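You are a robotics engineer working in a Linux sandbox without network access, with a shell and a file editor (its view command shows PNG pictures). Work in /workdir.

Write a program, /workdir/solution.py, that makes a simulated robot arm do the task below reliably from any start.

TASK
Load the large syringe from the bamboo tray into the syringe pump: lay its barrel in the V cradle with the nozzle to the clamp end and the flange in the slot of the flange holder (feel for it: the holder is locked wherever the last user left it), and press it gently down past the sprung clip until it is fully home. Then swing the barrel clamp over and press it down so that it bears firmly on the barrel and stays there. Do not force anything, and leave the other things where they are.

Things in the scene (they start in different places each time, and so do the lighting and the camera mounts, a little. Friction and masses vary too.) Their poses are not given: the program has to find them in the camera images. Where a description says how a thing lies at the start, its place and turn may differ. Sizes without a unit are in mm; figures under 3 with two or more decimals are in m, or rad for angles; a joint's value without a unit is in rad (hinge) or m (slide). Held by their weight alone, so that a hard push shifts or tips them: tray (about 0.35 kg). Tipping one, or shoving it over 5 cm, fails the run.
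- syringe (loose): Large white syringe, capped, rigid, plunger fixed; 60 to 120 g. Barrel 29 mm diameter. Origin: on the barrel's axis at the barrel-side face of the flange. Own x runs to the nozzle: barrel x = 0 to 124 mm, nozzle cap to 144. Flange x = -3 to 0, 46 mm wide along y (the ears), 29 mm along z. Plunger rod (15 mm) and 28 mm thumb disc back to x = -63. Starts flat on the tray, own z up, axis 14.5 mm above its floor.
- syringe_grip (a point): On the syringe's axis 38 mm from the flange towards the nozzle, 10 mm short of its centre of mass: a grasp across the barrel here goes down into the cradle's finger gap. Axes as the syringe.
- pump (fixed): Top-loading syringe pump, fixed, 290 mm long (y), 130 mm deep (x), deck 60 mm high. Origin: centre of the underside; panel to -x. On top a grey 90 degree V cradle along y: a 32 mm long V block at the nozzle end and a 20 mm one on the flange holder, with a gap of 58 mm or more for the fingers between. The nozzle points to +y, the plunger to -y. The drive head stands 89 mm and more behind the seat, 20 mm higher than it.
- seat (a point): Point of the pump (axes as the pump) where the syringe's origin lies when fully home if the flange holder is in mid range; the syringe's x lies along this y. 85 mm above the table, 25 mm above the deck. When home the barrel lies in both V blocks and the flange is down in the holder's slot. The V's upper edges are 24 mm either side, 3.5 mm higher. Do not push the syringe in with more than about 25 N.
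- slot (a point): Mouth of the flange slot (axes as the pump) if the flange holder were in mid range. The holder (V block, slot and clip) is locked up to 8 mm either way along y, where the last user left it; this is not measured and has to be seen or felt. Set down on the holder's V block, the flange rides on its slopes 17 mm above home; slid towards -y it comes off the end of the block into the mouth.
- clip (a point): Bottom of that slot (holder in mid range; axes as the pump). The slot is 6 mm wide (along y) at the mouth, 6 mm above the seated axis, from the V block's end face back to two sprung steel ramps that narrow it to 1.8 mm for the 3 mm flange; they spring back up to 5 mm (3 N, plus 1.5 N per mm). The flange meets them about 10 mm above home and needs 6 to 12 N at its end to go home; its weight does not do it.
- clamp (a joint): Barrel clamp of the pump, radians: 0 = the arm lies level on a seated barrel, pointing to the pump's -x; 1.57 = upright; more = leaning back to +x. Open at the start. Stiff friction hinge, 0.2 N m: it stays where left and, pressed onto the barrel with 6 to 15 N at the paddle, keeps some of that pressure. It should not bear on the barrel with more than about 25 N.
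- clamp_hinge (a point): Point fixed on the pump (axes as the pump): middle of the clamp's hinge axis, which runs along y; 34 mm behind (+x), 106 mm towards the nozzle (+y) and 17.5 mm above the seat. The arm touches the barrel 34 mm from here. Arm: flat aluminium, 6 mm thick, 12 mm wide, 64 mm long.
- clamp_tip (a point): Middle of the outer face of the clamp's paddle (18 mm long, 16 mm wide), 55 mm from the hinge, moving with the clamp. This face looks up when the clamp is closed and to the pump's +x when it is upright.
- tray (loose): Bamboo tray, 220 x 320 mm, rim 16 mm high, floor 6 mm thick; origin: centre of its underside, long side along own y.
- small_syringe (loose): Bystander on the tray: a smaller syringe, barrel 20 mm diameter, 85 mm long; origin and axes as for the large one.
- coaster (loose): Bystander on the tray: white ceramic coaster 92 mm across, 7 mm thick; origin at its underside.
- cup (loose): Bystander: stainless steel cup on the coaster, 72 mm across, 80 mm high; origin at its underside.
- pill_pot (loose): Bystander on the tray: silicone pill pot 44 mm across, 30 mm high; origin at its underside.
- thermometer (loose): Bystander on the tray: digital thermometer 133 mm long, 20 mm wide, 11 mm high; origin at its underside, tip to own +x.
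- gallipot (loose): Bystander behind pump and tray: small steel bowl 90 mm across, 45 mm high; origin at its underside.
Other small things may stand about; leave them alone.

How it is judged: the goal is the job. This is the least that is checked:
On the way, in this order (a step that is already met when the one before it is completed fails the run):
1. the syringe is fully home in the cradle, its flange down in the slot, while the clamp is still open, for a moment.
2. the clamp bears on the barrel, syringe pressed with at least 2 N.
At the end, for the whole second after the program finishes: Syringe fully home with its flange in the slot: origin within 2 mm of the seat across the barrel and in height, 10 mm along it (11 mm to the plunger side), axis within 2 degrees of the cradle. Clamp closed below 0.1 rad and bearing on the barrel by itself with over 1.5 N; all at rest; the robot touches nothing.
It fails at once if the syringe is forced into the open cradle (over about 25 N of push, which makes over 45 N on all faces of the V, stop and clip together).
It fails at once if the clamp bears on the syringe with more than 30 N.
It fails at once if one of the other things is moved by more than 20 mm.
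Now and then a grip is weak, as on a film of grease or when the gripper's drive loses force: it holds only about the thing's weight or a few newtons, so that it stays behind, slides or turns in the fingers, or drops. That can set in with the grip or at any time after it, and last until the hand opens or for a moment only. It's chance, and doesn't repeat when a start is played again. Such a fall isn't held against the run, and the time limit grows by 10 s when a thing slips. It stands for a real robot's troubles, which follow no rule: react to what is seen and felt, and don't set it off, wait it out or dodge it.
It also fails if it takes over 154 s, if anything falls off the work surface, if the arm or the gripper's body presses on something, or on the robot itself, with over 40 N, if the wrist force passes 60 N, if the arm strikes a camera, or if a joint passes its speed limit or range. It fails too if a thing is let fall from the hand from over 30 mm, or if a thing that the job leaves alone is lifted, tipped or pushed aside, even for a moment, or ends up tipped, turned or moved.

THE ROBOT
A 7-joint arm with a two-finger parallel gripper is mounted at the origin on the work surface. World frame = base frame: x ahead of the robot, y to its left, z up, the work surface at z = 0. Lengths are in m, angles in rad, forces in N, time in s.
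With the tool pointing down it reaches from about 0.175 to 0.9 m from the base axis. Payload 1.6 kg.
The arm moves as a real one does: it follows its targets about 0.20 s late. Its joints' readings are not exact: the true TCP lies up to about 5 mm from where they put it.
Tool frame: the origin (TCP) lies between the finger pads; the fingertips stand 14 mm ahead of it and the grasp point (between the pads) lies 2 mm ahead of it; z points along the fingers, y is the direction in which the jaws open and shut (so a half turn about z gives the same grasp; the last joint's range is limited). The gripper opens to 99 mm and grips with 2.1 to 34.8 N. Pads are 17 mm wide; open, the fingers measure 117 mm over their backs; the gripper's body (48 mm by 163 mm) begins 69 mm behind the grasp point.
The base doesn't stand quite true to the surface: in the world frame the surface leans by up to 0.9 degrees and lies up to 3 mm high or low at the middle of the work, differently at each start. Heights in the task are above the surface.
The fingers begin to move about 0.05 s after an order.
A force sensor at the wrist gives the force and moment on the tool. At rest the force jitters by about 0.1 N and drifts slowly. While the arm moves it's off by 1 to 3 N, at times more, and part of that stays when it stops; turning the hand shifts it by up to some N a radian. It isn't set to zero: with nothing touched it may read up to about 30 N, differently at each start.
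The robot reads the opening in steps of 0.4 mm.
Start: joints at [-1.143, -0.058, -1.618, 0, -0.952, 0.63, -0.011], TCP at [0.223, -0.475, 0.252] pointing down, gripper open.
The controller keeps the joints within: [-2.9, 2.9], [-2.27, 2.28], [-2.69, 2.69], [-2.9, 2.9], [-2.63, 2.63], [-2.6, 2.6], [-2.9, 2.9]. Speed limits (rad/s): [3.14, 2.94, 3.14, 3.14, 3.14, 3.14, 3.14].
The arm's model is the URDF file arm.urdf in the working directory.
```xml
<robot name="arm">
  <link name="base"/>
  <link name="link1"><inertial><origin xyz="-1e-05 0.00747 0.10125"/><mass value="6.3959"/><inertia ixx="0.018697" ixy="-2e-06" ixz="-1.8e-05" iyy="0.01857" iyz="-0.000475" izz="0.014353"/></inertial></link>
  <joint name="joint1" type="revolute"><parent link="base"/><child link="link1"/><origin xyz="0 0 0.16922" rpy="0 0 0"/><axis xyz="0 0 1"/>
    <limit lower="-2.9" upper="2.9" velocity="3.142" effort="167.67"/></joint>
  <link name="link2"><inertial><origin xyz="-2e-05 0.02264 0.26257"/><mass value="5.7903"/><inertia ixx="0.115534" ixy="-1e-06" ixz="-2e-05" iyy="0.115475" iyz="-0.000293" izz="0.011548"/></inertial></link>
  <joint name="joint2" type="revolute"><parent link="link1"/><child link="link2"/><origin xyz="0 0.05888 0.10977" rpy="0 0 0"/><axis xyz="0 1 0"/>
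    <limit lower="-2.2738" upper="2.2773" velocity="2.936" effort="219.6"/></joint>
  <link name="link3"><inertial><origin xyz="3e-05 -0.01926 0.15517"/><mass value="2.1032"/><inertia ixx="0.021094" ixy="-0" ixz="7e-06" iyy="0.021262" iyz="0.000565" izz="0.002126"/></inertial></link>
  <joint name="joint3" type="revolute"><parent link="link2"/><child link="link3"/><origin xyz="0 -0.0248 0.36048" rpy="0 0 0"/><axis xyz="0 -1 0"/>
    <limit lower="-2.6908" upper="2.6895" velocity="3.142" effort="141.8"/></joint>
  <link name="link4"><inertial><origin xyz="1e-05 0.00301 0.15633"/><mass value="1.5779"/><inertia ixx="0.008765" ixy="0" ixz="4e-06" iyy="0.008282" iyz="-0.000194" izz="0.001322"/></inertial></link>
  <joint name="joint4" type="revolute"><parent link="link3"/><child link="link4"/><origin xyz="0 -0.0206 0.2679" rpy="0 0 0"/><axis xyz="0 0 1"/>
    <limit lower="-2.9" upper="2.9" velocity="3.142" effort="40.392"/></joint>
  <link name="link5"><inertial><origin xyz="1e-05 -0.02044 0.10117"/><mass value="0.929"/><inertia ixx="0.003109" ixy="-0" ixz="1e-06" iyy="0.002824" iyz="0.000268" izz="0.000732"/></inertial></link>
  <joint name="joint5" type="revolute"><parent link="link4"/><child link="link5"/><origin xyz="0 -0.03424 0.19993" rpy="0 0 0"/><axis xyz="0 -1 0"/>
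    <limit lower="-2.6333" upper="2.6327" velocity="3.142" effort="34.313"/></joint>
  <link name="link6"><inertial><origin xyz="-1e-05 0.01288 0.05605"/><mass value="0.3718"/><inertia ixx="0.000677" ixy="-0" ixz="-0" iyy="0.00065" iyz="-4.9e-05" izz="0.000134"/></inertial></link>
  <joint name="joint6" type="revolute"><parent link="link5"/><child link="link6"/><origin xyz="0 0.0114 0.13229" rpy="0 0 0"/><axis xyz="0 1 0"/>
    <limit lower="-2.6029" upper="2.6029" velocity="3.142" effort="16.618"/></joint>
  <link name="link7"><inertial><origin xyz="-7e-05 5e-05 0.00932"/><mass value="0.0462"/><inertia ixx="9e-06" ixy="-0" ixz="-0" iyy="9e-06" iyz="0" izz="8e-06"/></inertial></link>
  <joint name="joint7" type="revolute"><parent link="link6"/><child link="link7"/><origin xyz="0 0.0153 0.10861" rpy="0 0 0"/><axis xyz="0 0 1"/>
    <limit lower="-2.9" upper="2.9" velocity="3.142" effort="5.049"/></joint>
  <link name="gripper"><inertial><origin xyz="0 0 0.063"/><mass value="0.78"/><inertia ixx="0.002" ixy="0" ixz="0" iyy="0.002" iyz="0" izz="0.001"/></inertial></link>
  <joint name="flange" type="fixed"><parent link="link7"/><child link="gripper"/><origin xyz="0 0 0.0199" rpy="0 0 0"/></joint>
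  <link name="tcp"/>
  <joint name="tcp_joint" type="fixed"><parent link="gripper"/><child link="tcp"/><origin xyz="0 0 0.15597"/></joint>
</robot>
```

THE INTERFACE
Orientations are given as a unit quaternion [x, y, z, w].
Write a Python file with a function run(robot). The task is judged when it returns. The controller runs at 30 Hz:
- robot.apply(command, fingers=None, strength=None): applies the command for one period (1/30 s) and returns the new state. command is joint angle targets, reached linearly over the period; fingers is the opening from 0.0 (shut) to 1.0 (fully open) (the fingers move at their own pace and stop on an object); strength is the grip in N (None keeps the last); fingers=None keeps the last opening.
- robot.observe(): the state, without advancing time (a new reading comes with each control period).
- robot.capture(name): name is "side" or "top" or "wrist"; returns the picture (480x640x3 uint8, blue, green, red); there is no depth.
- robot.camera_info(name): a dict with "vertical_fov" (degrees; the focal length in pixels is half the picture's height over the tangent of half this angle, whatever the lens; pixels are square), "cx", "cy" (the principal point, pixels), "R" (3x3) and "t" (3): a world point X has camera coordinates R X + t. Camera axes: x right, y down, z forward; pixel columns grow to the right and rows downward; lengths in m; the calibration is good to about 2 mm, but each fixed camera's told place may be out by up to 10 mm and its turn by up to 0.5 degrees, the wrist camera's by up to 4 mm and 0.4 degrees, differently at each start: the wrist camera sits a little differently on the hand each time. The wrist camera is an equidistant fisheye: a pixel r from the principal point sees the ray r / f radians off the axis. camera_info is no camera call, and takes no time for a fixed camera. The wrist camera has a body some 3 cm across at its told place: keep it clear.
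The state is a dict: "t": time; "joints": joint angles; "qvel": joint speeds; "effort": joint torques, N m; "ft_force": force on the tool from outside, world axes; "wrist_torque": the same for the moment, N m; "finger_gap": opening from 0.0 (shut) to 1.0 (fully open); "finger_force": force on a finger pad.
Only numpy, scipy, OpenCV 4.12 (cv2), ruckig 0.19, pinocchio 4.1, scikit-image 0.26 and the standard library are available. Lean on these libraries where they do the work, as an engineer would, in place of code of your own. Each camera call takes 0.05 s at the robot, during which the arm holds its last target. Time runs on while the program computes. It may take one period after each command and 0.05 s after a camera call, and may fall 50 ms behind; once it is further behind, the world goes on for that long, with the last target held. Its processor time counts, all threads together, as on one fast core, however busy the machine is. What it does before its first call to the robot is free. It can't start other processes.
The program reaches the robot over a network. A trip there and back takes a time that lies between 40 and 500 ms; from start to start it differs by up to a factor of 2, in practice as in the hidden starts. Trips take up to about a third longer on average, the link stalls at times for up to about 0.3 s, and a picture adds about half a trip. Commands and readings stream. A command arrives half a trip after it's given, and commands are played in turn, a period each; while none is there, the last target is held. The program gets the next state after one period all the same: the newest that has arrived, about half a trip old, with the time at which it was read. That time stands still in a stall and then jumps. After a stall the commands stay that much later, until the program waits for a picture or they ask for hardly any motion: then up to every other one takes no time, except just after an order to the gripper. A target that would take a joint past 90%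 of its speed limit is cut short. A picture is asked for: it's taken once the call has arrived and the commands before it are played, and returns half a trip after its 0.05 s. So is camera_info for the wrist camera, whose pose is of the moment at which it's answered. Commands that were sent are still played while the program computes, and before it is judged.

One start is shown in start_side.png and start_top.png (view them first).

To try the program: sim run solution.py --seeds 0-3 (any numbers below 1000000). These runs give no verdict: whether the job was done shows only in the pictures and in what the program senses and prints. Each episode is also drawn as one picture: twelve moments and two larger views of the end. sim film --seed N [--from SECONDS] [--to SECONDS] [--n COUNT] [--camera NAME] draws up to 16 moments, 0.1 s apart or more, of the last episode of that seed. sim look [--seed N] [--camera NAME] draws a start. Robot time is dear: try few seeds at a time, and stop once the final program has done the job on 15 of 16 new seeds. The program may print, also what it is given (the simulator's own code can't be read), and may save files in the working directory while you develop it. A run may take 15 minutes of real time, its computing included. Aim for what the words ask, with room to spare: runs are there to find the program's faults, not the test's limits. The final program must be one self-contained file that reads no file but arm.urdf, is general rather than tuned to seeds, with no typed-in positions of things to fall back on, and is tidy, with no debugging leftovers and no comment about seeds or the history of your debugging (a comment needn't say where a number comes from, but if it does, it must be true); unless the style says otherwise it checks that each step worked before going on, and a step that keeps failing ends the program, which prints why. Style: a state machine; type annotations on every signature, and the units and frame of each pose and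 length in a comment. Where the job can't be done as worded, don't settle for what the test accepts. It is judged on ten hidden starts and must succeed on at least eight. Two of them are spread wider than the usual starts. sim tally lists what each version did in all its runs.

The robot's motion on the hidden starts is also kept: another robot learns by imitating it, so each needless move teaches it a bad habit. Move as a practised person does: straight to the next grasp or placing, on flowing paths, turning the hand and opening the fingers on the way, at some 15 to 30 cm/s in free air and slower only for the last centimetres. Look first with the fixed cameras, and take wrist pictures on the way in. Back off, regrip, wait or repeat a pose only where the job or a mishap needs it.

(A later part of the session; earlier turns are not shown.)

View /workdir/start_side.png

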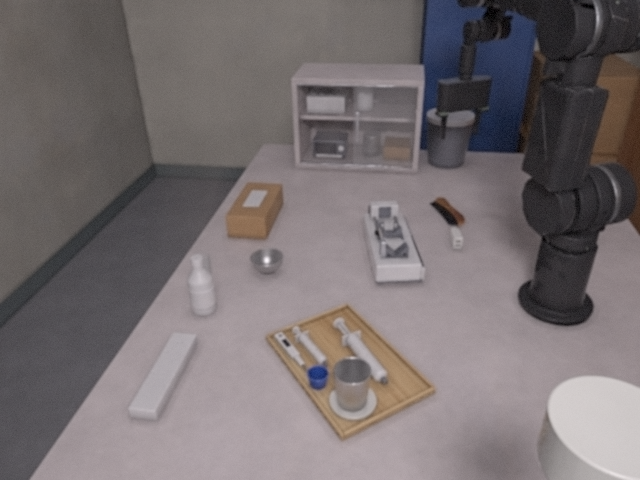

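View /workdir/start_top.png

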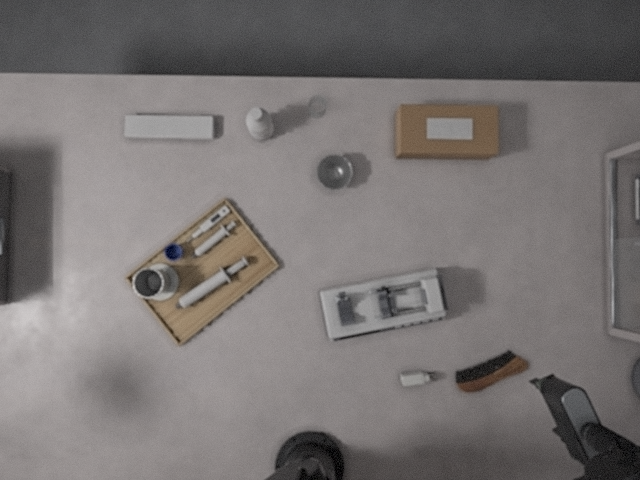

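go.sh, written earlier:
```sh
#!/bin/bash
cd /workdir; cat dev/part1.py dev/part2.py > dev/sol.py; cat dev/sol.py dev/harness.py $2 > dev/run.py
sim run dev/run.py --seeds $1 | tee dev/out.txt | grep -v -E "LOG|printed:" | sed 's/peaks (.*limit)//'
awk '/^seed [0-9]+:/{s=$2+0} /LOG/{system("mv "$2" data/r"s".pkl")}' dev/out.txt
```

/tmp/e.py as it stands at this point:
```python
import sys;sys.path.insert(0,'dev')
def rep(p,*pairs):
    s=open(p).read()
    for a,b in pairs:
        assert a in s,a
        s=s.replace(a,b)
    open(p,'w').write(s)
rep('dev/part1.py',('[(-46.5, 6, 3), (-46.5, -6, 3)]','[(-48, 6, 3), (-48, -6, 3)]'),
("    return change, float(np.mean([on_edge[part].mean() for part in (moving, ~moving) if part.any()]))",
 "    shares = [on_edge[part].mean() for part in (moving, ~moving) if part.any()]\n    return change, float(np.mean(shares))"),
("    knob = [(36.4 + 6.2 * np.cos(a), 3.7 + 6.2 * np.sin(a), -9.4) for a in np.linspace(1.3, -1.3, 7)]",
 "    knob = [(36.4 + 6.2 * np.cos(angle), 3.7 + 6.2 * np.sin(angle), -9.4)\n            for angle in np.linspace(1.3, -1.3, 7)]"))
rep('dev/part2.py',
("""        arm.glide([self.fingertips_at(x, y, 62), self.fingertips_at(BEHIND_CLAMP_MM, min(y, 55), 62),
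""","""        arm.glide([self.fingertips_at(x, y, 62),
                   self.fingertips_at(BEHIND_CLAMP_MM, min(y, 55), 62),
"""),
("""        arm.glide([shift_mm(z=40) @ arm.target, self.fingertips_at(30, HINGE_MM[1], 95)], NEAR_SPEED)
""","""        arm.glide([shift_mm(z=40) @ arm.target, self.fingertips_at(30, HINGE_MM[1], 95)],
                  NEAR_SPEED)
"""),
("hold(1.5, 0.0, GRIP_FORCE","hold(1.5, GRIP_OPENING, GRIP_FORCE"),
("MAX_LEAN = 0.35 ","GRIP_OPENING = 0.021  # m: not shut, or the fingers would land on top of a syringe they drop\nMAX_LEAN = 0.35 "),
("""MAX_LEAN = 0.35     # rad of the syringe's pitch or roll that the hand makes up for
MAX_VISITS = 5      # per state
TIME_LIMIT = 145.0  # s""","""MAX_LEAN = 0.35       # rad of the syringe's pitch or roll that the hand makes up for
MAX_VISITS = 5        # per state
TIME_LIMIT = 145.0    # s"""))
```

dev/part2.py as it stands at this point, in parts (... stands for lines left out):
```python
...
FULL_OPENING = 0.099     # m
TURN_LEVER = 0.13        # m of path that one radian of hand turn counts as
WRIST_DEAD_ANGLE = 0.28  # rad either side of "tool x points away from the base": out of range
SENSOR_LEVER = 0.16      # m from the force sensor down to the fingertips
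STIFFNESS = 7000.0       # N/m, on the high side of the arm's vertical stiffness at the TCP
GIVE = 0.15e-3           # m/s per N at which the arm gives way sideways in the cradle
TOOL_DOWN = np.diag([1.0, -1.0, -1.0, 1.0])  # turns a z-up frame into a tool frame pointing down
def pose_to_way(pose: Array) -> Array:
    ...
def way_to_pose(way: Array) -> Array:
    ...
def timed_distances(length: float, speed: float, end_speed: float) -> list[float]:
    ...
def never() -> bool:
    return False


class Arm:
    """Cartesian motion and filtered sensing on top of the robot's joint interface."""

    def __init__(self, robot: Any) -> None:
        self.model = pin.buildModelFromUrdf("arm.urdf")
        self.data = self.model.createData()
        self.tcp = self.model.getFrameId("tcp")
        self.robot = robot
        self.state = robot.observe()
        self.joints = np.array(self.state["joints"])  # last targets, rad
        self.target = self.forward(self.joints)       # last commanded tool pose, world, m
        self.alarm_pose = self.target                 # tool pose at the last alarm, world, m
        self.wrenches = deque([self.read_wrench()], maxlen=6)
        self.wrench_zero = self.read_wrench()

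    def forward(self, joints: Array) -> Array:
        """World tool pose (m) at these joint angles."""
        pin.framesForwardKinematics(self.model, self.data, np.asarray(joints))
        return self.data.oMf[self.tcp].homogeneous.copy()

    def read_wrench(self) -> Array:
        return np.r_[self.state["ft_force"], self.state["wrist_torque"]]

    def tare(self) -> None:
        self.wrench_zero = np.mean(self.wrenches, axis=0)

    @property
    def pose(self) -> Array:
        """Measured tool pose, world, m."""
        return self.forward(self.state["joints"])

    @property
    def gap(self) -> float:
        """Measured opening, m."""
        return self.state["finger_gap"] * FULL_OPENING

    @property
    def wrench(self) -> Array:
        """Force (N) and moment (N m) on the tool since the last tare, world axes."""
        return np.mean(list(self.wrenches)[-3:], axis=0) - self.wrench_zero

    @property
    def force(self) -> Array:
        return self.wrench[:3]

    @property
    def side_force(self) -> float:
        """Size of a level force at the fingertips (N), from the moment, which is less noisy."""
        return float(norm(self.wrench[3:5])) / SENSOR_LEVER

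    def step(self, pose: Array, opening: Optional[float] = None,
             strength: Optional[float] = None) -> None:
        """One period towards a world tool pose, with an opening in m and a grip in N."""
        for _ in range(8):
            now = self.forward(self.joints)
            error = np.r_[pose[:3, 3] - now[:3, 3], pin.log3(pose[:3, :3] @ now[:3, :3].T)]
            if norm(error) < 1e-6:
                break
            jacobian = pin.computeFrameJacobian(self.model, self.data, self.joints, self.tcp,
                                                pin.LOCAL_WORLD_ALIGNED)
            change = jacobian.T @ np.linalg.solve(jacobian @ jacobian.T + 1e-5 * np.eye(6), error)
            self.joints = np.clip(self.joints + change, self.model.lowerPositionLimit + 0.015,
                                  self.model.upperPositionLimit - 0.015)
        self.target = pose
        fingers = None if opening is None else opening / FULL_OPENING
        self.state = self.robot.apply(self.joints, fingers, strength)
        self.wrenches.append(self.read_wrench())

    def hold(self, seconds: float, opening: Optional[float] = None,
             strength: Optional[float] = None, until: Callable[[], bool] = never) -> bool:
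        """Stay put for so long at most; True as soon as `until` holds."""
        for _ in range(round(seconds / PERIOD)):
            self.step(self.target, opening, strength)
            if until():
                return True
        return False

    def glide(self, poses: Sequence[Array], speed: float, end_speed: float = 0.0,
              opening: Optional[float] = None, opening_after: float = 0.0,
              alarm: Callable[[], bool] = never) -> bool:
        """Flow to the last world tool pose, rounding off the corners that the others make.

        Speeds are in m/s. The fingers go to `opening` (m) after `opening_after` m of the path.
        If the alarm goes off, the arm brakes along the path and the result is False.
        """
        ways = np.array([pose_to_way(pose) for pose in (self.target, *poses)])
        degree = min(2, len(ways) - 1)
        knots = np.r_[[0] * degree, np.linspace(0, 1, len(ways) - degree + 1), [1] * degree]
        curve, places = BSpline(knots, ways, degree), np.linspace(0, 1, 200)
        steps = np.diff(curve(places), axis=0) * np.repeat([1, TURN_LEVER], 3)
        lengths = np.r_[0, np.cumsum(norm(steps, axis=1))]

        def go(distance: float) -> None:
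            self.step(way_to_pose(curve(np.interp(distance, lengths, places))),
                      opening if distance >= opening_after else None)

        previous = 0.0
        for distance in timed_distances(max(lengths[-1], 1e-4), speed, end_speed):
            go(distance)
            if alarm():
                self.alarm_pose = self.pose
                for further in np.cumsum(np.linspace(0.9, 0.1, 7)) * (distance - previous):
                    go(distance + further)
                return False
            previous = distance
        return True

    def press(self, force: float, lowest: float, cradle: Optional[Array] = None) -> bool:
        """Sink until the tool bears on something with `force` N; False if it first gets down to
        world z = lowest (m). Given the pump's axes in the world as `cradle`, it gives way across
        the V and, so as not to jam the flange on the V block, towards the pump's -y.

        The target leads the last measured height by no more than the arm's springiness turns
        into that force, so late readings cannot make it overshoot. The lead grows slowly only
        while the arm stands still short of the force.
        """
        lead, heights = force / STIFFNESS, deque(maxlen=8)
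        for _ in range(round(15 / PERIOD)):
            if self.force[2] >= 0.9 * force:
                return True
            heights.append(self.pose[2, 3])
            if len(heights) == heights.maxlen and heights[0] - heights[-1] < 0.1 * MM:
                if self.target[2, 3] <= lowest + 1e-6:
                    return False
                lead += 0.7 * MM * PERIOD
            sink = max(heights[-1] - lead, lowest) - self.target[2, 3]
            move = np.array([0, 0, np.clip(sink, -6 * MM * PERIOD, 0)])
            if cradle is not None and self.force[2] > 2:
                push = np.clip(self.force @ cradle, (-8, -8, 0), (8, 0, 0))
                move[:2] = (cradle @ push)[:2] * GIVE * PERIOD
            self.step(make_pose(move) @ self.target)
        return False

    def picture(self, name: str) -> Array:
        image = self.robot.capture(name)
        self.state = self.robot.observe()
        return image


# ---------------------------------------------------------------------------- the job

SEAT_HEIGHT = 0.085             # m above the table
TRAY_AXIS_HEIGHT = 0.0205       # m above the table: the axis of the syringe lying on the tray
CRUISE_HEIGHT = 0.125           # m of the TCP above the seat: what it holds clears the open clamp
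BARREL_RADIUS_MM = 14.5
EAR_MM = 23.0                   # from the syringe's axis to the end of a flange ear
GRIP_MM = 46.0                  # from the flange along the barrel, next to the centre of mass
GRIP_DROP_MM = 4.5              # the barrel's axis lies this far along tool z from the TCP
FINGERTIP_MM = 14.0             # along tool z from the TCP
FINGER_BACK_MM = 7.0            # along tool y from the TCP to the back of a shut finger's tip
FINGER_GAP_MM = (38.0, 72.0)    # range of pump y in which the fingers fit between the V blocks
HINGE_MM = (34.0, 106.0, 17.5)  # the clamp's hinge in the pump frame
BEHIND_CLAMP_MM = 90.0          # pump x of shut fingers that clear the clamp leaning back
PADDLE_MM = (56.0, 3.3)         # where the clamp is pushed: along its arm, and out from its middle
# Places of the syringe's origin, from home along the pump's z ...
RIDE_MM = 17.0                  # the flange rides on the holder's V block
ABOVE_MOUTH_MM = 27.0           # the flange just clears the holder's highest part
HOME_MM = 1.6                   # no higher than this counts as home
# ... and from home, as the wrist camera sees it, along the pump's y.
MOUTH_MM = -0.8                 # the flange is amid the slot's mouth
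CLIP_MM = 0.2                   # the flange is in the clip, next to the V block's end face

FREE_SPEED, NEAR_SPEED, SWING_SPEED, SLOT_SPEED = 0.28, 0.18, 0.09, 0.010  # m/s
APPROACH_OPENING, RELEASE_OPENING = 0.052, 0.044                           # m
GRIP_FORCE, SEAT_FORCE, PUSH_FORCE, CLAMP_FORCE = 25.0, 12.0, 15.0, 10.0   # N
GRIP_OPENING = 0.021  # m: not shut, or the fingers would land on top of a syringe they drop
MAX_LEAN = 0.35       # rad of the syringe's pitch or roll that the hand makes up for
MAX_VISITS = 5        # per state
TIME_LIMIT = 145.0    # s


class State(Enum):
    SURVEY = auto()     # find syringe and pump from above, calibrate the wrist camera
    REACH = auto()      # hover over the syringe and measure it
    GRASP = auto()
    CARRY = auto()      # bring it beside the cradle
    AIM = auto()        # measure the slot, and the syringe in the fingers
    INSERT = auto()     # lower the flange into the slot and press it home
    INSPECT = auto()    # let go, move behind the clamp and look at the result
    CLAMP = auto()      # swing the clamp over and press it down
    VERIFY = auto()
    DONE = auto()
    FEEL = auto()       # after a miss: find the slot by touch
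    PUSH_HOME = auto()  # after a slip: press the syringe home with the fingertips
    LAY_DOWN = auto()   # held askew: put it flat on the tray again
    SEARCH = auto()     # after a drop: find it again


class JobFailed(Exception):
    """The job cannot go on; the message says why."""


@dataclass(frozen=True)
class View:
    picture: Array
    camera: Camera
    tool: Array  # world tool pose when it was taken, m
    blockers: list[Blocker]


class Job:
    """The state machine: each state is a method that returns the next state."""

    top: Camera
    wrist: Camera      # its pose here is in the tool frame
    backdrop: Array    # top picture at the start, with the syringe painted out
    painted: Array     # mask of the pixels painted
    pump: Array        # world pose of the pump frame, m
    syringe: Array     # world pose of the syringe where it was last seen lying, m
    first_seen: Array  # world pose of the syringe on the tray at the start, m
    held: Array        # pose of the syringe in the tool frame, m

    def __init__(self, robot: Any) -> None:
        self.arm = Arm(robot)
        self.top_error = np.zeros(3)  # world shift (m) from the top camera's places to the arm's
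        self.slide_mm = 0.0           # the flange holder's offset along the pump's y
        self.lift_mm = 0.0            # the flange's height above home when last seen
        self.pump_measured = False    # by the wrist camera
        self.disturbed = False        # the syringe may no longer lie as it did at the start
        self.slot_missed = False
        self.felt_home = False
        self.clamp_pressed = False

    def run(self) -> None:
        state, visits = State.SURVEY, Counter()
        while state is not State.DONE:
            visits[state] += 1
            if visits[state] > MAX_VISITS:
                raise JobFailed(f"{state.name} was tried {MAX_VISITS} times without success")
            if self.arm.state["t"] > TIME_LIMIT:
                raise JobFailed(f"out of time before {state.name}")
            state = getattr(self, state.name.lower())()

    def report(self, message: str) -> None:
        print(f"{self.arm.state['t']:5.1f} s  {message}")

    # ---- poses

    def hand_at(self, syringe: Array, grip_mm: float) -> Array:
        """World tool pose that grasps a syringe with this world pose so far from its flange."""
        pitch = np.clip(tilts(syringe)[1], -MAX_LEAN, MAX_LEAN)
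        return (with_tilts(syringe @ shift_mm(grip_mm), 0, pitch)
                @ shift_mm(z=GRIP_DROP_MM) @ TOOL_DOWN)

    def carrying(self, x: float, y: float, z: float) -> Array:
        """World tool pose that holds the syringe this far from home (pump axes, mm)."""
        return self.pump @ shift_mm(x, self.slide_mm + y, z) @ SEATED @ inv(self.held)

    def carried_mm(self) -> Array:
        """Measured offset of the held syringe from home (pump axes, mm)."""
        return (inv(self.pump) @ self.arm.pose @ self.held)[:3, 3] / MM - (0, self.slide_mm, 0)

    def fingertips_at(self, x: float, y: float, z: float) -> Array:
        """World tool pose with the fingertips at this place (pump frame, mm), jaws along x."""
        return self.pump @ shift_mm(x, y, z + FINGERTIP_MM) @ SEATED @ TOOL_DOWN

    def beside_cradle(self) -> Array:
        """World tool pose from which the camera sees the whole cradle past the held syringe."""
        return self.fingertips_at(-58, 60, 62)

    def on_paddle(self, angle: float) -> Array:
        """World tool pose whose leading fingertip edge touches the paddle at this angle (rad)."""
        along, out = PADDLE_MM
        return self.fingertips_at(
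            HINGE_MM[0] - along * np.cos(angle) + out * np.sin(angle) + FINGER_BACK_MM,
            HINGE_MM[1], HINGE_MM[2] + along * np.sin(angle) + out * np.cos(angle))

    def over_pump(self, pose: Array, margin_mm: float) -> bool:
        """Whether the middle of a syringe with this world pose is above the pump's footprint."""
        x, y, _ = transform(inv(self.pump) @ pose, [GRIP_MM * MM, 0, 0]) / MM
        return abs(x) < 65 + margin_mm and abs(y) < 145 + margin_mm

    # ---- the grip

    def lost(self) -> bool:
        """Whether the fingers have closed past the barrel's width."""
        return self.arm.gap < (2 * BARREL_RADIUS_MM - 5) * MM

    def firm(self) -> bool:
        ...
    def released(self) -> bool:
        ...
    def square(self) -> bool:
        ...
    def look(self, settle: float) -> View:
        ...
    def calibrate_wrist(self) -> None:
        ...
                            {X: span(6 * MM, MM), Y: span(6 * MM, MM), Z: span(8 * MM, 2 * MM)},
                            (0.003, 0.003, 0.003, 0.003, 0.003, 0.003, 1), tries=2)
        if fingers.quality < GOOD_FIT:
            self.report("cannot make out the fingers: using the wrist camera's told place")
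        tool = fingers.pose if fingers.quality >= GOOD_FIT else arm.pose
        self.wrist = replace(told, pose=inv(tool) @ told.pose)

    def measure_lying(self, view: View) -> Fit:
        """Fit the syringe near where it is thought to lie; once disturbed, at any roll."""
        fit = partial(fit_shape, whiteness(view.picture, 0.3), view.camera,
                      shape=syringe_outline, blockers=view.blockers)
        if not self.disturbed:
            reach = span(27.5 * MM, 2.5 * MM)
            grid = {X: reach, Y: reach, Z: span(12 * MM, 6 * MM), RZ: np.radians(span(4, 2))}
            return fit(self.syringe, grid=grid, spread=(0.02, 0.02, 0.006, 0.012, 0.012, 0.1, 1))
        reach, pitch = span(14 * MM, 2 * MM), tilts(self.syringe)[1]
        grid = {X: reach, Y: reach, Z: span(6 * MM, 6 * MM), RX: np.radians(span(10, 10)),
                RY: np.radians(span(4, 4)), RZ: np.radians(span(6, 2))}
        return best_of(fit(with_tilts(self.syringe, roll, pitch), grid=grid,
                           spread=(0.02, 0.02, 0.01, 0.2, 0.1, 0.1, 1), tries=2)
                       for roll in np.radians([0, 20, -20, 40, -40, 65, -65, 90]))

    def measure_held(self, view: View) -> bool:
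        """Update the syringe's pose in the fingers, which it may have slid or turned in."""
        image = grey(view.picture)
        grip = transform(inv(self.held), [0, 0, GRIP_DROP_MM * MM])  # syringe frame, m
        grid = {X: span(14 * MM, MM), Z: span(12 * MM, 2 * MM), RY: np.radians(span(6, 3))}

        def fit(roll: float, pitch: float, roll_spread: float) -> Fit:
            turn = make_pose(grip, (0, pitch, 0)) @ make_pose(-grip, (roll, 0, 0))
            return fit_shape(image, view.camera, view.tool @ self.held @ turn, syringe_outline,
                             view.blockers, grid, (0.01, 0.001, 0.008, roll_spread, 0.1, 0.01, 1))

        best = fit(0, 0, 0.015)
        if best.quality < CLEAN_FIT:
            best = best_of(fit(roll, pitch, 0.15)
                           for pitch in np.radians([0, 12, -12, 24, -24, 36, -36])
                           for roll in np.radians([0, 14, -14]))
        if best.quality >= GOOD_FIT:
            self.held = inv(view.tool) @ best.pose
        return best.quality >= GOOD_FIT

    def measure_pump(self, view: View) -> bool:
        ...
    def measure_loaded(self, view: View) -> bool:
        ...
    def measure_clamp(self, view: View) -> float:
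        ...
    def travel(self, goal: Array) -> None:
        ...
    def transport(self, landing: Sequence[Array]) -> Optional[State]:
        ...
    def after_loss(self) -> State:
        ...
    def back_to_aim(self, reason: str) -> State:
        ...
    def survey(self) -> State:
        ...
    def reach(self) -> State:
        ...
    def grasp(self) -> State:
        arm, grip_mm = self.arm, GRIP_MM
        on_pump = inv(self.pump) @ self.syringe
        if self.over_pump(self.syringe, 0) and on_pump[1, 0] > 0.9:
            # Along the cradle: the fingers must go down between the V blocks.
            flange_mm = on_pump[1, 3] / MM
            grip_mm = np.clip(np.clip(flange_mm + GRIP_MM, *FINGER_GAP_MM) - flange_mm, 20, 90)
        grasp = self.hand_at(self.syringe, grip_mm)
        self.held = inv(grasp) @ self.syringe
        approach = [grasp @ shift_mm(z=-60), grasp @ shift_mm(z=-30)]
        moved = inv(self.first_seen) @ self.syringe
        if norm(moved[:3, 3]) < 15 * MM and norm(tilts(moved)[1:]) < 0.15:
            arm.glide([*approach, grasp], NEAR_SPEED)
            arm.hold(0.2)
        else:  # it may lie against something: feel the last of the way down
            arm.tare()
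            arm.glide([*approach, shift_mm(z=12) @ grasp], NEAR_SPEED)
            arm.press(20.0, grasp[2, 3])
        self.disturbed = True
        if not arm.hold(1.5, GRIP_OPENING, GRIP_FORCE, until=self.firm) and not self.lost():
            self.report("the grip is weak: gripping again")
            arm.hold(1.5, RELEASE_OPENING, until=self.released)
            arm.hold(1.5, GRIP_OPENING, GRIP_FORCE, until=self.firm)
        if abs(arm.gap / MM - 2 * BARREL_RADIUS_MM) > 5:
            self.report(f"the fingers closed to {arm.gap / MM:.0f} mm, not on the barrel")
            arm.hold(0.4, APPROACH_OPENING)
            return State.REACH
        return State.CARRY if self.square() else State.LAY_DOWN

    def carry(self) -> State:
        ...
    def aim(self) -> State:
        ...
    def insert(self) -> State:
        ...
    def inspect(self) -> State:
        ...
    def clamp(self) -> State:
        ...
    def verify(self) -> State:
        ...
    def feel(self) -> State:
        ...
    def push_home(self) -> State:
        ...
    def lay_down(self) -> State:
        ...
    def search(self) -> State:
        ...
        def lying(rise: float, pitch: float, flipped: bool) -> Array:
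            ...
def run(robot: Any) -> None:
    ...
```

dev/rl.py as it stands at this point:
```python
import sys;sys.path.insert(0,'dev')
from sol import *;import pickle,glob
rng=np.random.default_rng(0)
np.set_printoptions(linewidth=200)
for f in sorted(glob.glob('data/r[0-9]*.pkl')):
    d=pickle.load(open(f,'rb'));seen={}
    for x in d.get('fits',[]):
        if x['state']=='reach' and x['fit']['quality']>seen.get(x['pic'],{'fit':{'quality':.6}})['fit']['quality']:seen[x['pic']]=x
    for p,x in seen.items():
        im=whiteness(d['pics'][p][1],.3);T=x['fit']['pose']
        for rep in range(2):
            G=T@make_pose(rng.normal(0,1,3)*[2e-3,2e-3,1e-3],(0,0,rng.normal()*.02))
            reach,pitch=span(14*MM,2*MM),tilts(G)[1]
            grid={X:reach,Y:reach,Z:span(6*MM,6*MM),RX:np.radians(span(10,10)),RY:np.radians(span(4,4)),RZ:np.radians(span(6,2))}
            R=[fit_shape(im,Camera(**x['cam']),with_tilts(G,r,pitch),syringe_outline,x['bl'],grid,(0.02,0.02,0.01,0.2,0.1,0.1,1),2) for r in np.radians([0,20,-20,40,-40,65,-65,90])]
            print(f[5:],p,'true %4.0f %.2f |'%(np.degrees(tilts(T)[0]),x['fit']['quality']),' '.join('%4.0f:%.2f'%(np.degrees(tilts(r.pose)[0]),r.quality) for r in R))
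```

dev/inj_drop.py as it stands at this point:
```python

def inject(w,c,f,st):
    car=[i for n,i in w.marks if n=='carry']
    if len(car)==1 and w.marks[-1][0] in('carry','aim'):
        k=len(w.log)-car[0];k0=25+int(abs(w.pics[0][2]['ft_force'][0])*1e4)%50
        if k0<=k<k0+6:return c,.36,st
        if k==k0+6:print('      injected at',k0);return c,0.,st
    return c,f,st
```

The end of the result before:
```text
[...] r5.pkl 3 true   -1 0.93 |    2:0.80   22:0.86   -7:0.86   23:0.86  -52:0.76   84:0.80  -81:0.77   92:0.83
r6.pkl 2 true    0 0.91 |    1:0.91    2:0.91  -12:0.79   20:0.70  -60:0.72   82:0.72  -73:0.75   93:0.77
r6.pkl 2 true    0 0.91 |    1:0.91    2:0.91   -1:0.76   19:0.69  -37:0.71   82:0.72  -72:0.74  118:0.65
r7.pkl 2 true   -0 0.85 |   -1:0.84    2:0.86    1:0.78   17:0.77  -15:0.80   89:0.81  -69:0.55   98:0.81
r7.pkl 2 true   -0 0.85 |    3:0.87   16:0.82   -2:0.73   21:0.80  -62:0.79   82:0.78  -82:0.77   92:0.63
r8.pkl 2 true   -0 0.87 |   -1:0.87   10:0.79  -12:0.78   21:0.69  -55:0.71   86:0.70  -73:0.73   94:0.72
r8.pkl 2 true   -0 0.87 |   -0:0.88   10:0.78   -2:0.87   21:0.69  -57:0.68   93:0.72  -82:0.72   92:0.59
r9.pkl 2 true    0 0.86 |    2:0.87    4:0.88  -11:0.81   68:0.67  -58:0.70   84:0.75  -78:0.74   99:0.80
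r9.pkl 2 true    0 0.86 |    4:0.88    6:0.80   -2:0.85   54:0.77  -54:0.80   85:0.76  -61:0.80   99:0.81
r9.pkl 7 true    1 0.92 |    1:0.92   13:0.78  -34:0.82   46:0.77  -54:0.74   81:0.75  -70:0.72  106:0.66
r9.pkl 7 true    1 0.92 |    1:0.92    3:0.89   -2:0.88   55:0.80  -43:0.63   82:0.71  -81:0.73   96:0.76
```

```bash
cd /workdir && cat > /tmp/e2.py <<'E'
exec(open('/tmp/e.py').read().split("rep('dev/part1.py'")[0])
rep('dev/part2.py',
("""        return best_of(fit(with_tilts(self.syringe, roll, pitch), grid=grid,
                           spread=(0.02, 0.02, 0.01, 0.2, 0.1, 0.1, 1), tries=2)
                       for roll in np.radians([0, 20, -20, 40, -40, 65, -65, 90]))
""","""
        def rolled(roll: float, roll_spread: float) -> Fit:
            \"\"\"Only the flange shows the roll (rad), so lying flat gets the benefit of the doubt.\"\"\"
            seen = fit(with_tilts(self.syringe, roll, pitch),
                       grid={**grid, RX: np.array([-1, 0, 1]) * 0.9 * roll_spread},
                       spread=(0.02, 0.02, 0.01, roll_spread, 0.1, 0.1, 1))
            return replace(seen, quality=seen.quality - 0.12 * abs(np.sin(tilts(seen.pose)[0])))

        starts = [(0, 0.012), *[(roll, 0.2) for roll in np.radians([0, 20, -20, 45, -45, 90])]]
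        return best_of(rolled(*start) for start in starts)
"""),
("""        grid = {X: reach, Y: reach, Z: span(6 * MM, 6 * MM), RX: np.radians(span(10, 10)),
                RY: np.radians(span(4, 4)), RZ: np.radians(span(6, 2))}
""","""        grid = {X: reach, Y: reach, Z: span(6 * MM, 6 * MM), RY: np.radians(span(4, 4)),
                RZ: np.radians(span(6, 2))}
"""),
("best = fit(0, 0, 0.015)","best = fit(0, 0, 0.015 + abs(tilts(TOOL_DOWN @ self.held)[0]))"))
E
python /tmp/e2.py; cat dev/part1.py dev/part2.py > dev/sol.py
cat > dev/rl2.py <<'E'
import sys;sys.path.insert(0,'dev')
from sol import *;import pickle,glob,time
rng=np.random.default_rng(0)
for f in sorted(glob.glob('data/r[0-9]*.pkl')):
    d=pickle.load(open(f,'rb'));seen={}
    for x in d.get('fits',[]):
        if x['state']=='reach' and x['fit']['quality']>seen.get(x['pic'],{'fit':{'quality':.6}})['fit']['quality']:seen[x['pic']]=x
    for p,x in seen.items():
        T=x['fit']['pose'];o=[];t=time.process_time()
        for rep in range(8):
            j=Job.__new__(Job);j.disturbed=True;j.syringe=T@make_pose(rng.normal(0,1,3)*[3e-3,3e-3,1.5e-3],(0,0,rng.normal()*.02))
            r=j.measure_lying(View(d['pics'][p][1],Camera(**x['cam']),None,x['bl']));o.append('%4.0f:%.2f(%.0f)'%(np.degrees(tilts(r.pose)[0]),r.quality,norm(r.pose[:3,3]-T[:3,3])/MM))
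        print(f[5:],p,'true %4.0f %.2f |'%(np.degrees(tilts(T)[0]),x['fit']['quality']),*o,'%.2fs'%((time.process_time()-t)/8))
E
python dev/rl2.py
```

```text
r1.pkl 2 true    0 0.76 |    0:0.88(2)    0:0.88(2)    0:0.88(2)   -0:0.88(2)    0:0.88(2)    0:0.88(2)   -0:0.88(2)   -0:0.88(2) 0.86s
r10.pkl 2 true   -0 0.86 |    0:0.83(7)   -1:0.86(0)    0:0.84(7)    0:0.83(7)    0:0.83(1)    0:0.84(7)   -0:0.86(0)    3:0.85(7) 4.63s
r10.pkl 5 true   -6 0.75 |  -17:0.77(2)  -14:0.79(2)  -17:0.78(2)  -18:0.74(5)  -15:0.79(2)  -15:0.78(2)  -15:0.74(0)   -6:0.74(0) 5.82s
r11.pkl 2 true   -0 0.82 |   -0:0.85(0)   -0:0.83(1)   -0:0.84(1)   -0:0.84(1)   -0:0.84(1)   -0:0.84(1)   -0:0.83(1)   -0:0.83(1) 5.67s
r11.pkl 4 true    1 0.87 |    0:0.88(0)    0:0.87(0)    0:0.88(0)    0:0.89(0)    0:0.87(0)    0:0.87(1)    0:0.88(0)    0:0.88(0) 0.87s
r12.pkl 2 true    0 0.92 |    0:0.92(0)    0:0.91(0)    0:0.91(0)    0:0.92(0)    0:0.92(0)    0:0.92(0)    0:0.92(0)    0:0.92(0) 0.84s
r12.pkl 6 true   42 0.90 |   44:0.79(0)   40:0.76(0)   40:0.76(0)   40:0.76(0)   44:0.82(0)   40:0.76(0)   40:0.76(0)   40:0.76(0) 5.81s
r12.pkl 7 true    0 0.92 |   -0:0.92(0)   -0:0.92(0)   -0:0.92(0)   -0:0.92(0)   -0:0.93(0)   -0:0.92(0)   -0:0.92(0)   -0:0.92(0) 0.87s
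r13.pkl 2 true    0 0.82 |    0:0.91(2)    0:0.89(5)    0:0.91(2)    0:0.90(5)    0:0.90(5)    0:0.90(5)    0:0.92(2)   -0:0.90(2) 0.82s
r14.pkl 2 true    0 0.91 |    0:0.91(0)    0:0.91(0)    0:0.91(0)    0:0.91(0)    0:0.91(0)    0:0.91(0)    0:0.91(0)    0:0.91(0) 0.84s
r14.pkl 6 true   38 0.87 |   44:0.81(0)   39:0.82(0)   39:0.82(0)   39:0.81(0)   44:0.82(0)   39:0.82(0)   39:0.82(0)   39:0.82(0) 5.77s
r14.pkl 7 true    4 0.93 |    0:0.94(0)    0:0.94(0)    0:0.93(0)    0:0.94(0)    0:0.94(0)    0:0.94(0)    0:0.94(0)    0:0.94(0) 0.80s
r15.pkl 2 true    0 0.97 |   -0:0.97(0)    0:0.97(0)    0:0.97(0)    0:0.97(0)    0:0.97(0)    0:0.97(0)    0:0.97(0)    0:0.97(0) 0.79s
r2.pkl 2 true    0 0.96 |   -3:0.85(4)   -3:0.87(4)    2:0.86(2)   -2:0.87(2)   -3:0.86(4)   -3:0.86(4)   -3:0.86(4)   -2:0.86(2) 4.70s
r211.pkl 2 true    0 0.90 |    0:0.89(0)    0:0.90(0)    0:0.89(0)    0:0.89(0)    0:0.89(0)    0:0.89(0)    0:0.89(0)    0:0.90(0) 0.82s
r211.pkl 5 true    0 0.90 |    0:0.90(0)    0:0.91(0)    0:0.91(0)    0:0.90(0)    0:0.90(0)    0:0.90(0)    0:0.90(0)    0:0.91(0) 0.84s
r3.pkl 2 true   -0 0.95 |    1:0.87(2)   -3:0.86(2)    1:0.87(2)    1:0.87(2)   -2:0.90(2)    1:0.87(2)   -3:0.86(2)   -2:0.90(2) 2.52s
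r4.pkl 2 true    0 0.82 |   -0:0.91(2)   -0:0.90(2)   -0:0.91(2)   -0:0.90(2)   -0:0.90(2)    0:0.87(2)   -0:0.91(2)   -0:0.91(2) 0.92s
r5.pkl 2 true    0 0.90 |    0:0.90(0)    0:0.91(0)    0:0.91(0)    0:0.91(0)    0:0.91(0)    0:0.90(0)    0:0.89(0)    0:0.87(0) 0.81s
r5.pkl 3 true   -1 0.93 |   -0:0.92(0)    0:0.92(0)   -0:0.93(0)    0:0.92(0)    0:0.92(0)   -0:0.92(0)    0:0.92(0)    0:0.92(0) 0.82s
r6.pkl 2 true    0 0.91 |    0:0.91(0)    0:0.91(0)    0:0.91(0)    0:0.91(0)    0:0.92(0)    0:0.91(0)    0:0.91(0)    0:0.91(0) 0.81s
r7.pkl 2 true   -0 0.85 |    3:0.88(1)    3:0.88(0)   -0:0.84(0)   -3:0.85(0)    2:0.85(12)   -2:0.85(0)    2:0.87(0)    2:0.87(0) 3.89s
r8.pkl 2 true   -0 0.87 |   -0:0.87(0)   -0:0.87(0)   -0:0.87(0)   -0:0.87(0)   -0:0.87(0)   -0:0.87(0)   -0:0.87(0)   -0:0.87(0) 0.77s
r9.pkl 2 true    0 0.86 |    0:0.86(0)    0:0.86(0)    0:0.86(0)    0:0.86(0)    0:0.86(0)    0:0.86(0)    0:0.86(0)    4:0.87(0) 0.92s
r9.pkl 7 true    1 0.92 |    0:0.92(0)    0:0.92(0)   -0:0.92(0)   -0:0.92(0)    0:0.92(0)    0:0.92(0)    0:0.92(0)    0:0.92(0) 0.77s
```

```bash
cd /workdir && sed -i 's/k<16/k<13/;s/k==16/k==13/' dev/inj_stay.py && sed -i 's/return c,0\.,st/return c,.021\/.099,st/' dev/inj_drop.py && cat dev/part1.py dev/part2.py > solution.py; awk 'length>100{print FILENAME": "FNR}' solution.py; dev/go.sh 211 dev/inj_stay.py; dev/go.sh 10,16 dev/inj_drop.py | grep -v "fit search"
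```

```text
seed 211: ran (33.2 s, 1.39 s of it while the program computed)
  : {'wrist_N': 13.12, 'joint_speed': 0.26}
          fit survey open_fingers q 0.83 [-1.9  0.8  2.6] [-0.   0.1  0. ] 0.0 0.03s
          fit reach syringe q 0.90 [ 1.5 -9.  -2.5] [ 0.  -0.3 -0.7] 0.0 0.07s
          injected
      8.3 s  the syringe stayed behind
          fit reach syringe q 0.85 [ 1.2  0.9 -5.5] [ 0.  -3.  -0.3] 0.0 0.19s
          fit reach syringe q 0.77 [ 1.9  0.9 -5.2] [ 1.8 -6.1 -0.4] 0.0 0.22s
          fit reach syringe q 0.77 [ 1.9 -1.  -5.6] [-14.9  -5.9   0.8] 0.0 0.17s
          fit reach syringe q 0.72 [ 1.8  2.  -3.5] [16.8 -6.2 -1.7] 0.0 0.17s
          fit reach syringe q 0.81 [ 2.9 -7.6 -9. ] [ 2.7 -4.9  4.8] 0.0 0.19s
          fit reach syringe q 0.76 [ 3.   8.6 -8.8] [ 7.9 -5.7 -4.2] 0.0 0.18s
          fit reach syringe q 0.79 [ 2.5 -8.9 -1.3] [ 4.4 -0.3  6.7] 0.0 0.20s
          fit aim syringe q 0.87 [-1.   0.6  6.6] [0.  2.8 0. ] 0.0 0.04s
          fit aim pump q 0.86 [-3.5  3.7  1.3] [0.3 0.3 0.7] 6.6 0.15s
     22.6 s  pressed with 11 N, +0.9 mm from where home was seen
          fit inspect loaded q 0.76 [-1.6  1.4  0.1] [ 0.   0.  -0.1] -0.3 0.07s
     25.7 s  the syringe is home, its flange seen -0.3 mm high
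     29.6 s  clamp pressed with 9 N, +0.7 mm from level
          fit verify loaded q 0.74 [ 1.  -1.2  0.1] [-0. -0.  0.] 0.5 0.06s
          fit verify clamp q 0.87 [ 0.3  0.  -0.1] [ 0.   2.5 -0.1] 0.0 0.02s
     31.6 s  done: flange +0.5 mm from home, clamp at 0.04 rad
          states survey reach grasp carry reach grasp carry aim insert inspect clamp verify
seed 211 drawn, picture: /workdir/pics/film_59_211.png
1 run
seed 10: ran (44.3 s, 2.19 s of it while the program computed)
  : {'wrist_N': 13.15, 'joint_speed': 0.3}
          fit survey open_fingers q 0.81 [2.  2.5 5.3] [-0.1  0.  -0.1] 0.0 0.02s
          fit reach syringe q 0.86 [-1.6 -2.8  0.7] [-0.1 -0.1 -0.2] 0.0 0.08s
          injected at 54
      9.2 s  the syringe slipped out of the fingers
          fit reach syringe q 0.80 [-0.1 -0.6  6.2] [ 0.1  3.3 -0.2] 0.0 0.21s
          fit reach syringe q 0.84 [-0.1 -0.6  6.3] [ 1.1  3.2 -0.2] 0.0 0.20s
          fit reach syringe q 0.80 [-0.2  1.7  6.6] [-19.3   3.4  -0.9] 0.0 0.21s
          fit reach syringe q 0.82 [-0.2 -3.   6.2] [19.8  3.5  0.3] 0.0 0.21s
          fit reach syringe q 0.77 [-0.3  4.3  5.7] [-41.8   2.9  -2.2] 0.0 0.22s
          fit reach syringe q 0.63 [-0.  -3.1  2.6] [-29.    0.8   0.6] 0.0 0.20s
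          fit reach syringe q 0.57 [0.3 2.5 0.2] [ 5.8 -0.4  0.1] 0.0 0.21s
          fit aim syringe q 0.90 [-0.1  0.7  2.3] [-0.9  0.5 -0.1] 0.0 0.05s
          fit aim pump q 0.90 [-6.9  4.1  3.4] [0.2 0.5 0.4] -3.1 0.18s
     33.7 s  pressed with 11 N, +0.9 mm from where home was seen
          fit inspect loaded q 0.80 [-1.5  0.6  0.2] [-0.   0.1 -0.1] 0.1 0.06s
     36.7 s  the syringe is home, its flange seen +0.1 mm high
     40.7 s  clamp pressed with 9 N, +0.1 mm from level
          fit verify loaded q 0.75 [ 1.3 -0.9  0.6] [0. 0. 0.] 0.2 0.08s
          fit verify clamp q 0.85 [-0.2  0.3  0. ] [-0.  -0.3 -0. ] 0.0 0.02s
     42.7 s  done: flange +0.2 mm from home, clamp at -0.00 rad
          states survey reach grasp carry search reach grasp carry aim insert inspect clamp verify
seed 16: ran (44.8 s, 1.08 s of it while the program computed)
  : {'wrist_N': 15.47, 'joint_speed': 0.27}
          fit survey open_fingers q 0.81 [1.7 0.7 0.8] [0.  0.1 0. ] 0.0 0.03s
          fit reach syringe q 0.94 [ 5.7 -5.5  0.4] [0.1 0.1 0.4] 0.0 0.06s
          injected at 32
     10.1 s  the syringe slipped out of the fingers
          fit reach syringe q 0.87 [-0.2  0.3  1.1] [ 0.3  0.1 -0.1] 0.0 0.21s
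          fit aim syringe q 0.84 [-0.   0.7  1.8] [ 2.   0.3 -0.1] 0.0 0.05s
          fit aim pump q 0.87 [2.3 4.1 4.2] [-0.2  0.1 -0. ] 6.2 0.20s
     33.9 s  pressed with 11 N, +0.2 mm from where home was seen
          fit inspect loaded q 0.78 [-1.7  1.7 -0.1] [-0.   0.1 -0. ] -0.5 0.07s
     37.0 s  the syringe is home, its flange seen -0.5 mm high
     41.2 s  clamp pressed with 9 N, -0.1 mm from level
          fit verify loaded q 0.68 [ 1.3 -0.8 -0.3] [ 0.  -0.1  0.1] 0.2 0.06s
          fit verify clamp q 0.89 [ 0.3  0.1 -0.1] [ 0.   1.9 -0.1] 0.0 0.02s
     43.2 s  done: flange +0.2 mm from home, clamp at 0.03 rad
          states survey reach grasp carry search reach grasp carry aim insert inspect clamp verify
seed 10 drawn, picture: /workdir/pics/film_61_10.png
seed 16 drawn, picture: /workdir/pics/film_61_16.png
2 run
```

```bash
cd /workdir && cat > /tmp/e3.py <<'E'
exec(open('/tmp/e.py').read().split("rep('dev/part1.py'")[0])
s=open('dev/part2.py').read()
a=s.index("    def measure_lying(");b=s.index("    def measure_held(")
s=s[:a]+'''    def measure_lying(self, view: View) -> Fit:
        """Fit the syringe flat on the tray or, if it has been disturbed, at any tilt."""
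        fit = partial(fit_shape, whiteness(view.picture, 0.3), view.camera,
                      shape=syringe_outline, blockers=view.blockers)
        if self.at_start_place():
            reach = span(27.5 * MM, 2.5 * MM)
            grid = {X: reach, Y: reach, Z: span(12 * MM, 6 * MM), RZ: np.radians(span(4, 2))}
            flat = fit(self.first_seen, grid=grid, spread=(0.02, 0.02, 0.006, 0.012, 0.012, 0.1, 1))
            if not self.disturbed or flat.quality >= CLEAN_FIT:
                return flat
        reach, pitch = span(14 * MM, 2 * MM), tilts(self.syringe)[1]
        grid = {X: reach, Y: reach, Z: span(6 * MM, 6 * MM), RX: np.radians(span(10, 10)),
                RY: np.radians(span(4, 4)), RZ: np.radians(span(6, 2))}

        def rolled(roll: float) -> Fit:
            """Only the flange shows the roll (rad), so lying flat gets the benefit of the doubt."""
            seen = fit(with_tilts(self.syringe, roll, pitch), grid=grid,
                       spread=(0.02, 0.02, 0.01, 0.2, 0.1, 0.1, 1))
            return replace(seen, quality=seen.quality - 0.12 * abs(np.sin(tilts(seen.pose)[0])))

        return best_of(rolled(roll) for roll in np.radians([0, 20, -20, 45, -45, 90]))

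'''+s[b:]
open('dev/part2.py','w').write(s)
rep('dev/part2.py',
("""        moved = inv(self.first_seen) @ self.syringe
        if norm(moved[:3, 3]) < 15 * MM and norm(tilts(moved)[1:]) < 0.15:
""","""        if self.at_start_place():
"""),
("""    # ---- the grip
""","""    def at_start_place(self) -> bool:
        \"\"\"Whether the syringe is thought to lie about where it did at the start.\"\"\"
        moved = inv(self.first_seen) @ self.syringe
        return norm(moved[:3, 3]) < 15 * MM and norm(tilts(moved)[1:]) < 0.15

    # ---- the grip
"""))
E
python /tmp/e3.py; cat dev/part1.py dev/part2.py > dev/sol.py; awk 'length>100{print FILENAME": "FNR}' dev/sol.py
sed -i 's/j.disturbed=True;/j.disturbed=True;j.first_seen=T@shift_mm(40 if rep>3 or abs(tilts(T)[1])+abs(tilts(T)[0])>.08 else 4);/' dev/rl2.py; python dev/rl2.py; dev/go.sh 211 dev/inj_stay.py
```

```text
r1.pkl 2 true    0 0.76 |    0:0.88(2)    0:0.88(2)    0:0.88(2)    0:0.88(2)    1:0.87(2)    1:0.86(7)   -1:0.87(7)   -8:0.85(6) 1.04s
r10.pkl 2 true   -0 0.86 |   -0:0.84(0)   -0:0.84(0)   -0:0.84(0)   -0:0.84(0)    0:0.80(1)   -5:0.82(7)   -1:0.86(0)    2:0.85(7) 2.58s
r10.pkl 5 true    1 0.84 |    1:0.81(0)    1:0.81(0)    1:0.81(0)    1:0.81(0)    1:0.86(0)    1:0.85(0)    1:0.85(0)    1:0.86(0) 2.36s
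r11.pkl 2 true   -0 0.82 |   -0:0.84(1)   -0:0.84(1)   -0:0.84(1)   -0:0.84(1)    3:0.78(1)   -3:0.81(1)    2:0.78(1)   -1:0.84(1) 2.64s
r11.pkl 4 true    1 0.87 |    1:0.89(0)    1:0.89(0)    1:0.89(0)    1:0.89(0)    0:0.87(0)    1:0.88(0)    1:0.88(0)    1:0.88(0) 0.59s
r12.pkl 2 true    0 0.92 |    0:0.92(0)    0:0.92(0)    0:0.92(0)    0:0.92(0)    1:0.88(0)    1:0.92(0)    6:0.91(0)    5:0.91(0) 0.53s
r12.pkl 6 true   42 0.90 |   44:0.79(0)   40:0.76(0)   40:0.76(0)   40:0.76(0)   44:0.82(0)   40:0.76(0)   40:0.76(0)   40:0.76(0) 5.06s
r12.pkl 7 true    0 0.92 |    0:0.92(0)    0:0.92(0)    0:0.92(0)    0:0.92(0)    2:0.91(0)    0:0.92(0)    0:0.92(0)    0:0.92(0) 0.60s
r13.pkl 2 true    0 0.82 |    0:0.86(2)    0:0.86(2)    0:0.86(2)    0:0.86(2)   -0:0.90(5)   -3:0.91(2)    2:0.89(5)   -3:0.90(2) 0.57s
r14.pkl 2 true    0 0.91 |    0:0.91(0)    0:0.91(0)    0:0.91(0)    0:0.91(0)   -1:0.89(0)    4:0.87(0)    5:0.85(0)    4:0.86(0) 1.07s
r14.pkl 6 true   38 0.87 |   44:0.81(0)   44:0.82(0)   39:0.82(0)   38:0.80(0)   44:0.82(0)   41:0.82(0)   41:0.82(0)   41:0.82(0) 5.11s
r14.pkl 7 true    4 0.93 |    3:0.93(0)    3:0.93(0)    3:0.93(0)    3:0.93(0)    2:0.94(0)    2:0.93(0)    2:0.94(0)    2:0.93(0) 0.52s
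r15.pkl 2 true    0 0.97 |    0:0.97(0)    0:0.97(0)    0:0.97(0)    0:0.97(0)    0:0.96(0)    0:0.96(0)    0:0.96(0)    0:0.96(0) 0.52s
r16.pkl 2 true    0 0.94 |    0:0.94(0)    0:0.94(0)    0:0.94(0)    0:0.94(0)    0:0.94(0)    0:0.94(0)   -1:0.90(0)    0:0.94(0) 0.52s
r16.pkl 5 true    0 0.87 |    1:0.87(0)    1:0.87(0)    1:0.87(0)    1:0.87(0)    6:0.88(0)    5:0.90(0)    6:0.88(0)    5:0.90(0) 0.50s
r2.pkl 2 true    0 0.96 |   -0:0.80(2)   -0:0.80(2)   -0:0.80(2)   -0:0.80(2)   -2:0.86(2)   -2:0.87(2)    3:0.87(8)   -2:0.85(3) 1.25s
r211.pkl 2 true    0 0.90 |    0:0.90(0)    0:0.90(0)    0:0.90(0)    0:0.90(0)    1:0.88(1)    1:0.89(0)    1:0.88(0)    1:0.88(0) 0.58s
r211.pkl 3 true    0 0.85 |    0:0.83(3)    0:0.83(3)    0:0.83(3)    0:0.83(3)    1:0.91(6)    1:0.91(6)   -1:0.92(6)    1:0.91(6) 0.55s
r3.pkl 2 true   -0 0.95 |   -0:0.79(2)   -0:0.79(2)   -0:0.79(2)   -0:0.79(2)    1:0.87(2)    1:0.87(2)    1:0.87(2)    1:0.87(2) 1.00s
r4.pkl 2 true    0 0.82 |   -0:0.91(2)   -0:0.91(2)   -0:0.91(2)   -0:0.91(2)   -1:0.90(2)   -1:0.91(2)   -0:0.89(2)   -1:0.90(2) 0.56s
r5.pkl 2 true    0 0.90 |    1:0.91(0)    1:0.91(0)    1:0.91(0)    1:0.91(0)    1:0.88(0)    1:0.91(0)    1:0.87(0)   -4:0.89(0) 0.61s
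r5.pkl 3 true   -1 0.93 |   -1:0.92(0)   -1:0.92(0)   -1:0.92(0)   -1:0.92(0)    3:0.88(0)    0:0.89(0)   -3:0.91(0)   -3:0.89(0) 0.57s
r6.pkl 2 true    0 0.91 |    0:0.91(0)    0:0.91(0)    0:0.91(0)    0:0.91(0)    1:0.91(0)    1:0.90(0)    2:0.91(0)    1:0.91(0) 0.59s
r7.pkl 2 true   -0 0.85 |   -0:0.84(0)   -0:0.84(0)   -0:0.84(0)   -0:0.84(0)    2:0.87(0)   -0:0.87(12)   -2:0.85(0)    2:0.87(0) 1.57s
r8.pkl 2 true   -0 0.87 |   -0:0.87(0)   -0:0.87(0)   -0:0.87(0)   -0:0.87(0)   -2:0.88(0)   -0:0.87(0)   -2:0.87(0)   -1:0.87(0) 0.54s
r9.pkl 2 true    0 0.86 |    0:0.85(0)    0:0.85(0)    0:0.85(0)    0:0.85(0)    4:0.87(0)    4:0.86(0)    4:0.87(0)    4:0.87(0) 0.60s
r9.pkl 7 true    1 0.92 |    1:0.92(0)    1:0.92(0)    1:0.92(0)    1:0.92(0)    1:0.92(0)    1:0.92(0)    1:0.92(0)    1:0.92(0) 0.91s
seed 211: ran (32.83 s, 0.61 s of it while the program computed)
  : {'wrist_N': 13.34, 'joint_speed': 0.26}
          fit survey open_fingers q 0.83 [-1.9  0.8  2.6] [-0.   0.1  0. ] 0.0 0.03s
          fit reach syringe q 0.90 [ 1.5 -9.  -2.5] [ 0.  -0.3 -0.7] 0.0 0.08s
          injected
      8.3 s  the syringe stayed behind
          fit reach syringe q 0.90 [-0.4  0.5  0.1] [ 0.1 -0.1 -0. ] 0.0 0.07s
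          fit aim syringe q 0.86 [0.5 0.8 0.8] [ 0.3 -0.1 -0.1] 0.0 0.05s
          fit aim pump q 0.86 [-3.5  3.8  1.3] [0.2 0.2 0.7] 6.5 0.18s
     21.8 s  pressed with 11 N, +0.9 mm from where home was seen
          fit inspect loaded q 0.78 [-1.6  1.4  0.3] [ 0.  0. -0.] -0.3 0.07s
     24.9 s  the syringe is home, its flange seen -0.3 mm high
     29.2 s  clamp pressed with 9 N, +0.7 mm from level
          fit verify loaded q 0.71 [ 1.1 -1.2  0.2] [-0. -0.  0.] 0.4 0.09s
          fit verify clamp q 0.69 [-0.  -0.1 -0. ] [ 0.   0.6 -0. ] 0.0 0.02s
     31.2 s  done: flange +0.4 mm from home, clamp at 0.01 rad
          states survey reach grasp carry reach grasp carry aim insert inspect clamp verify
seed 211 drawn, picture: /workdir/pics/film_62_211.png
1 run
```

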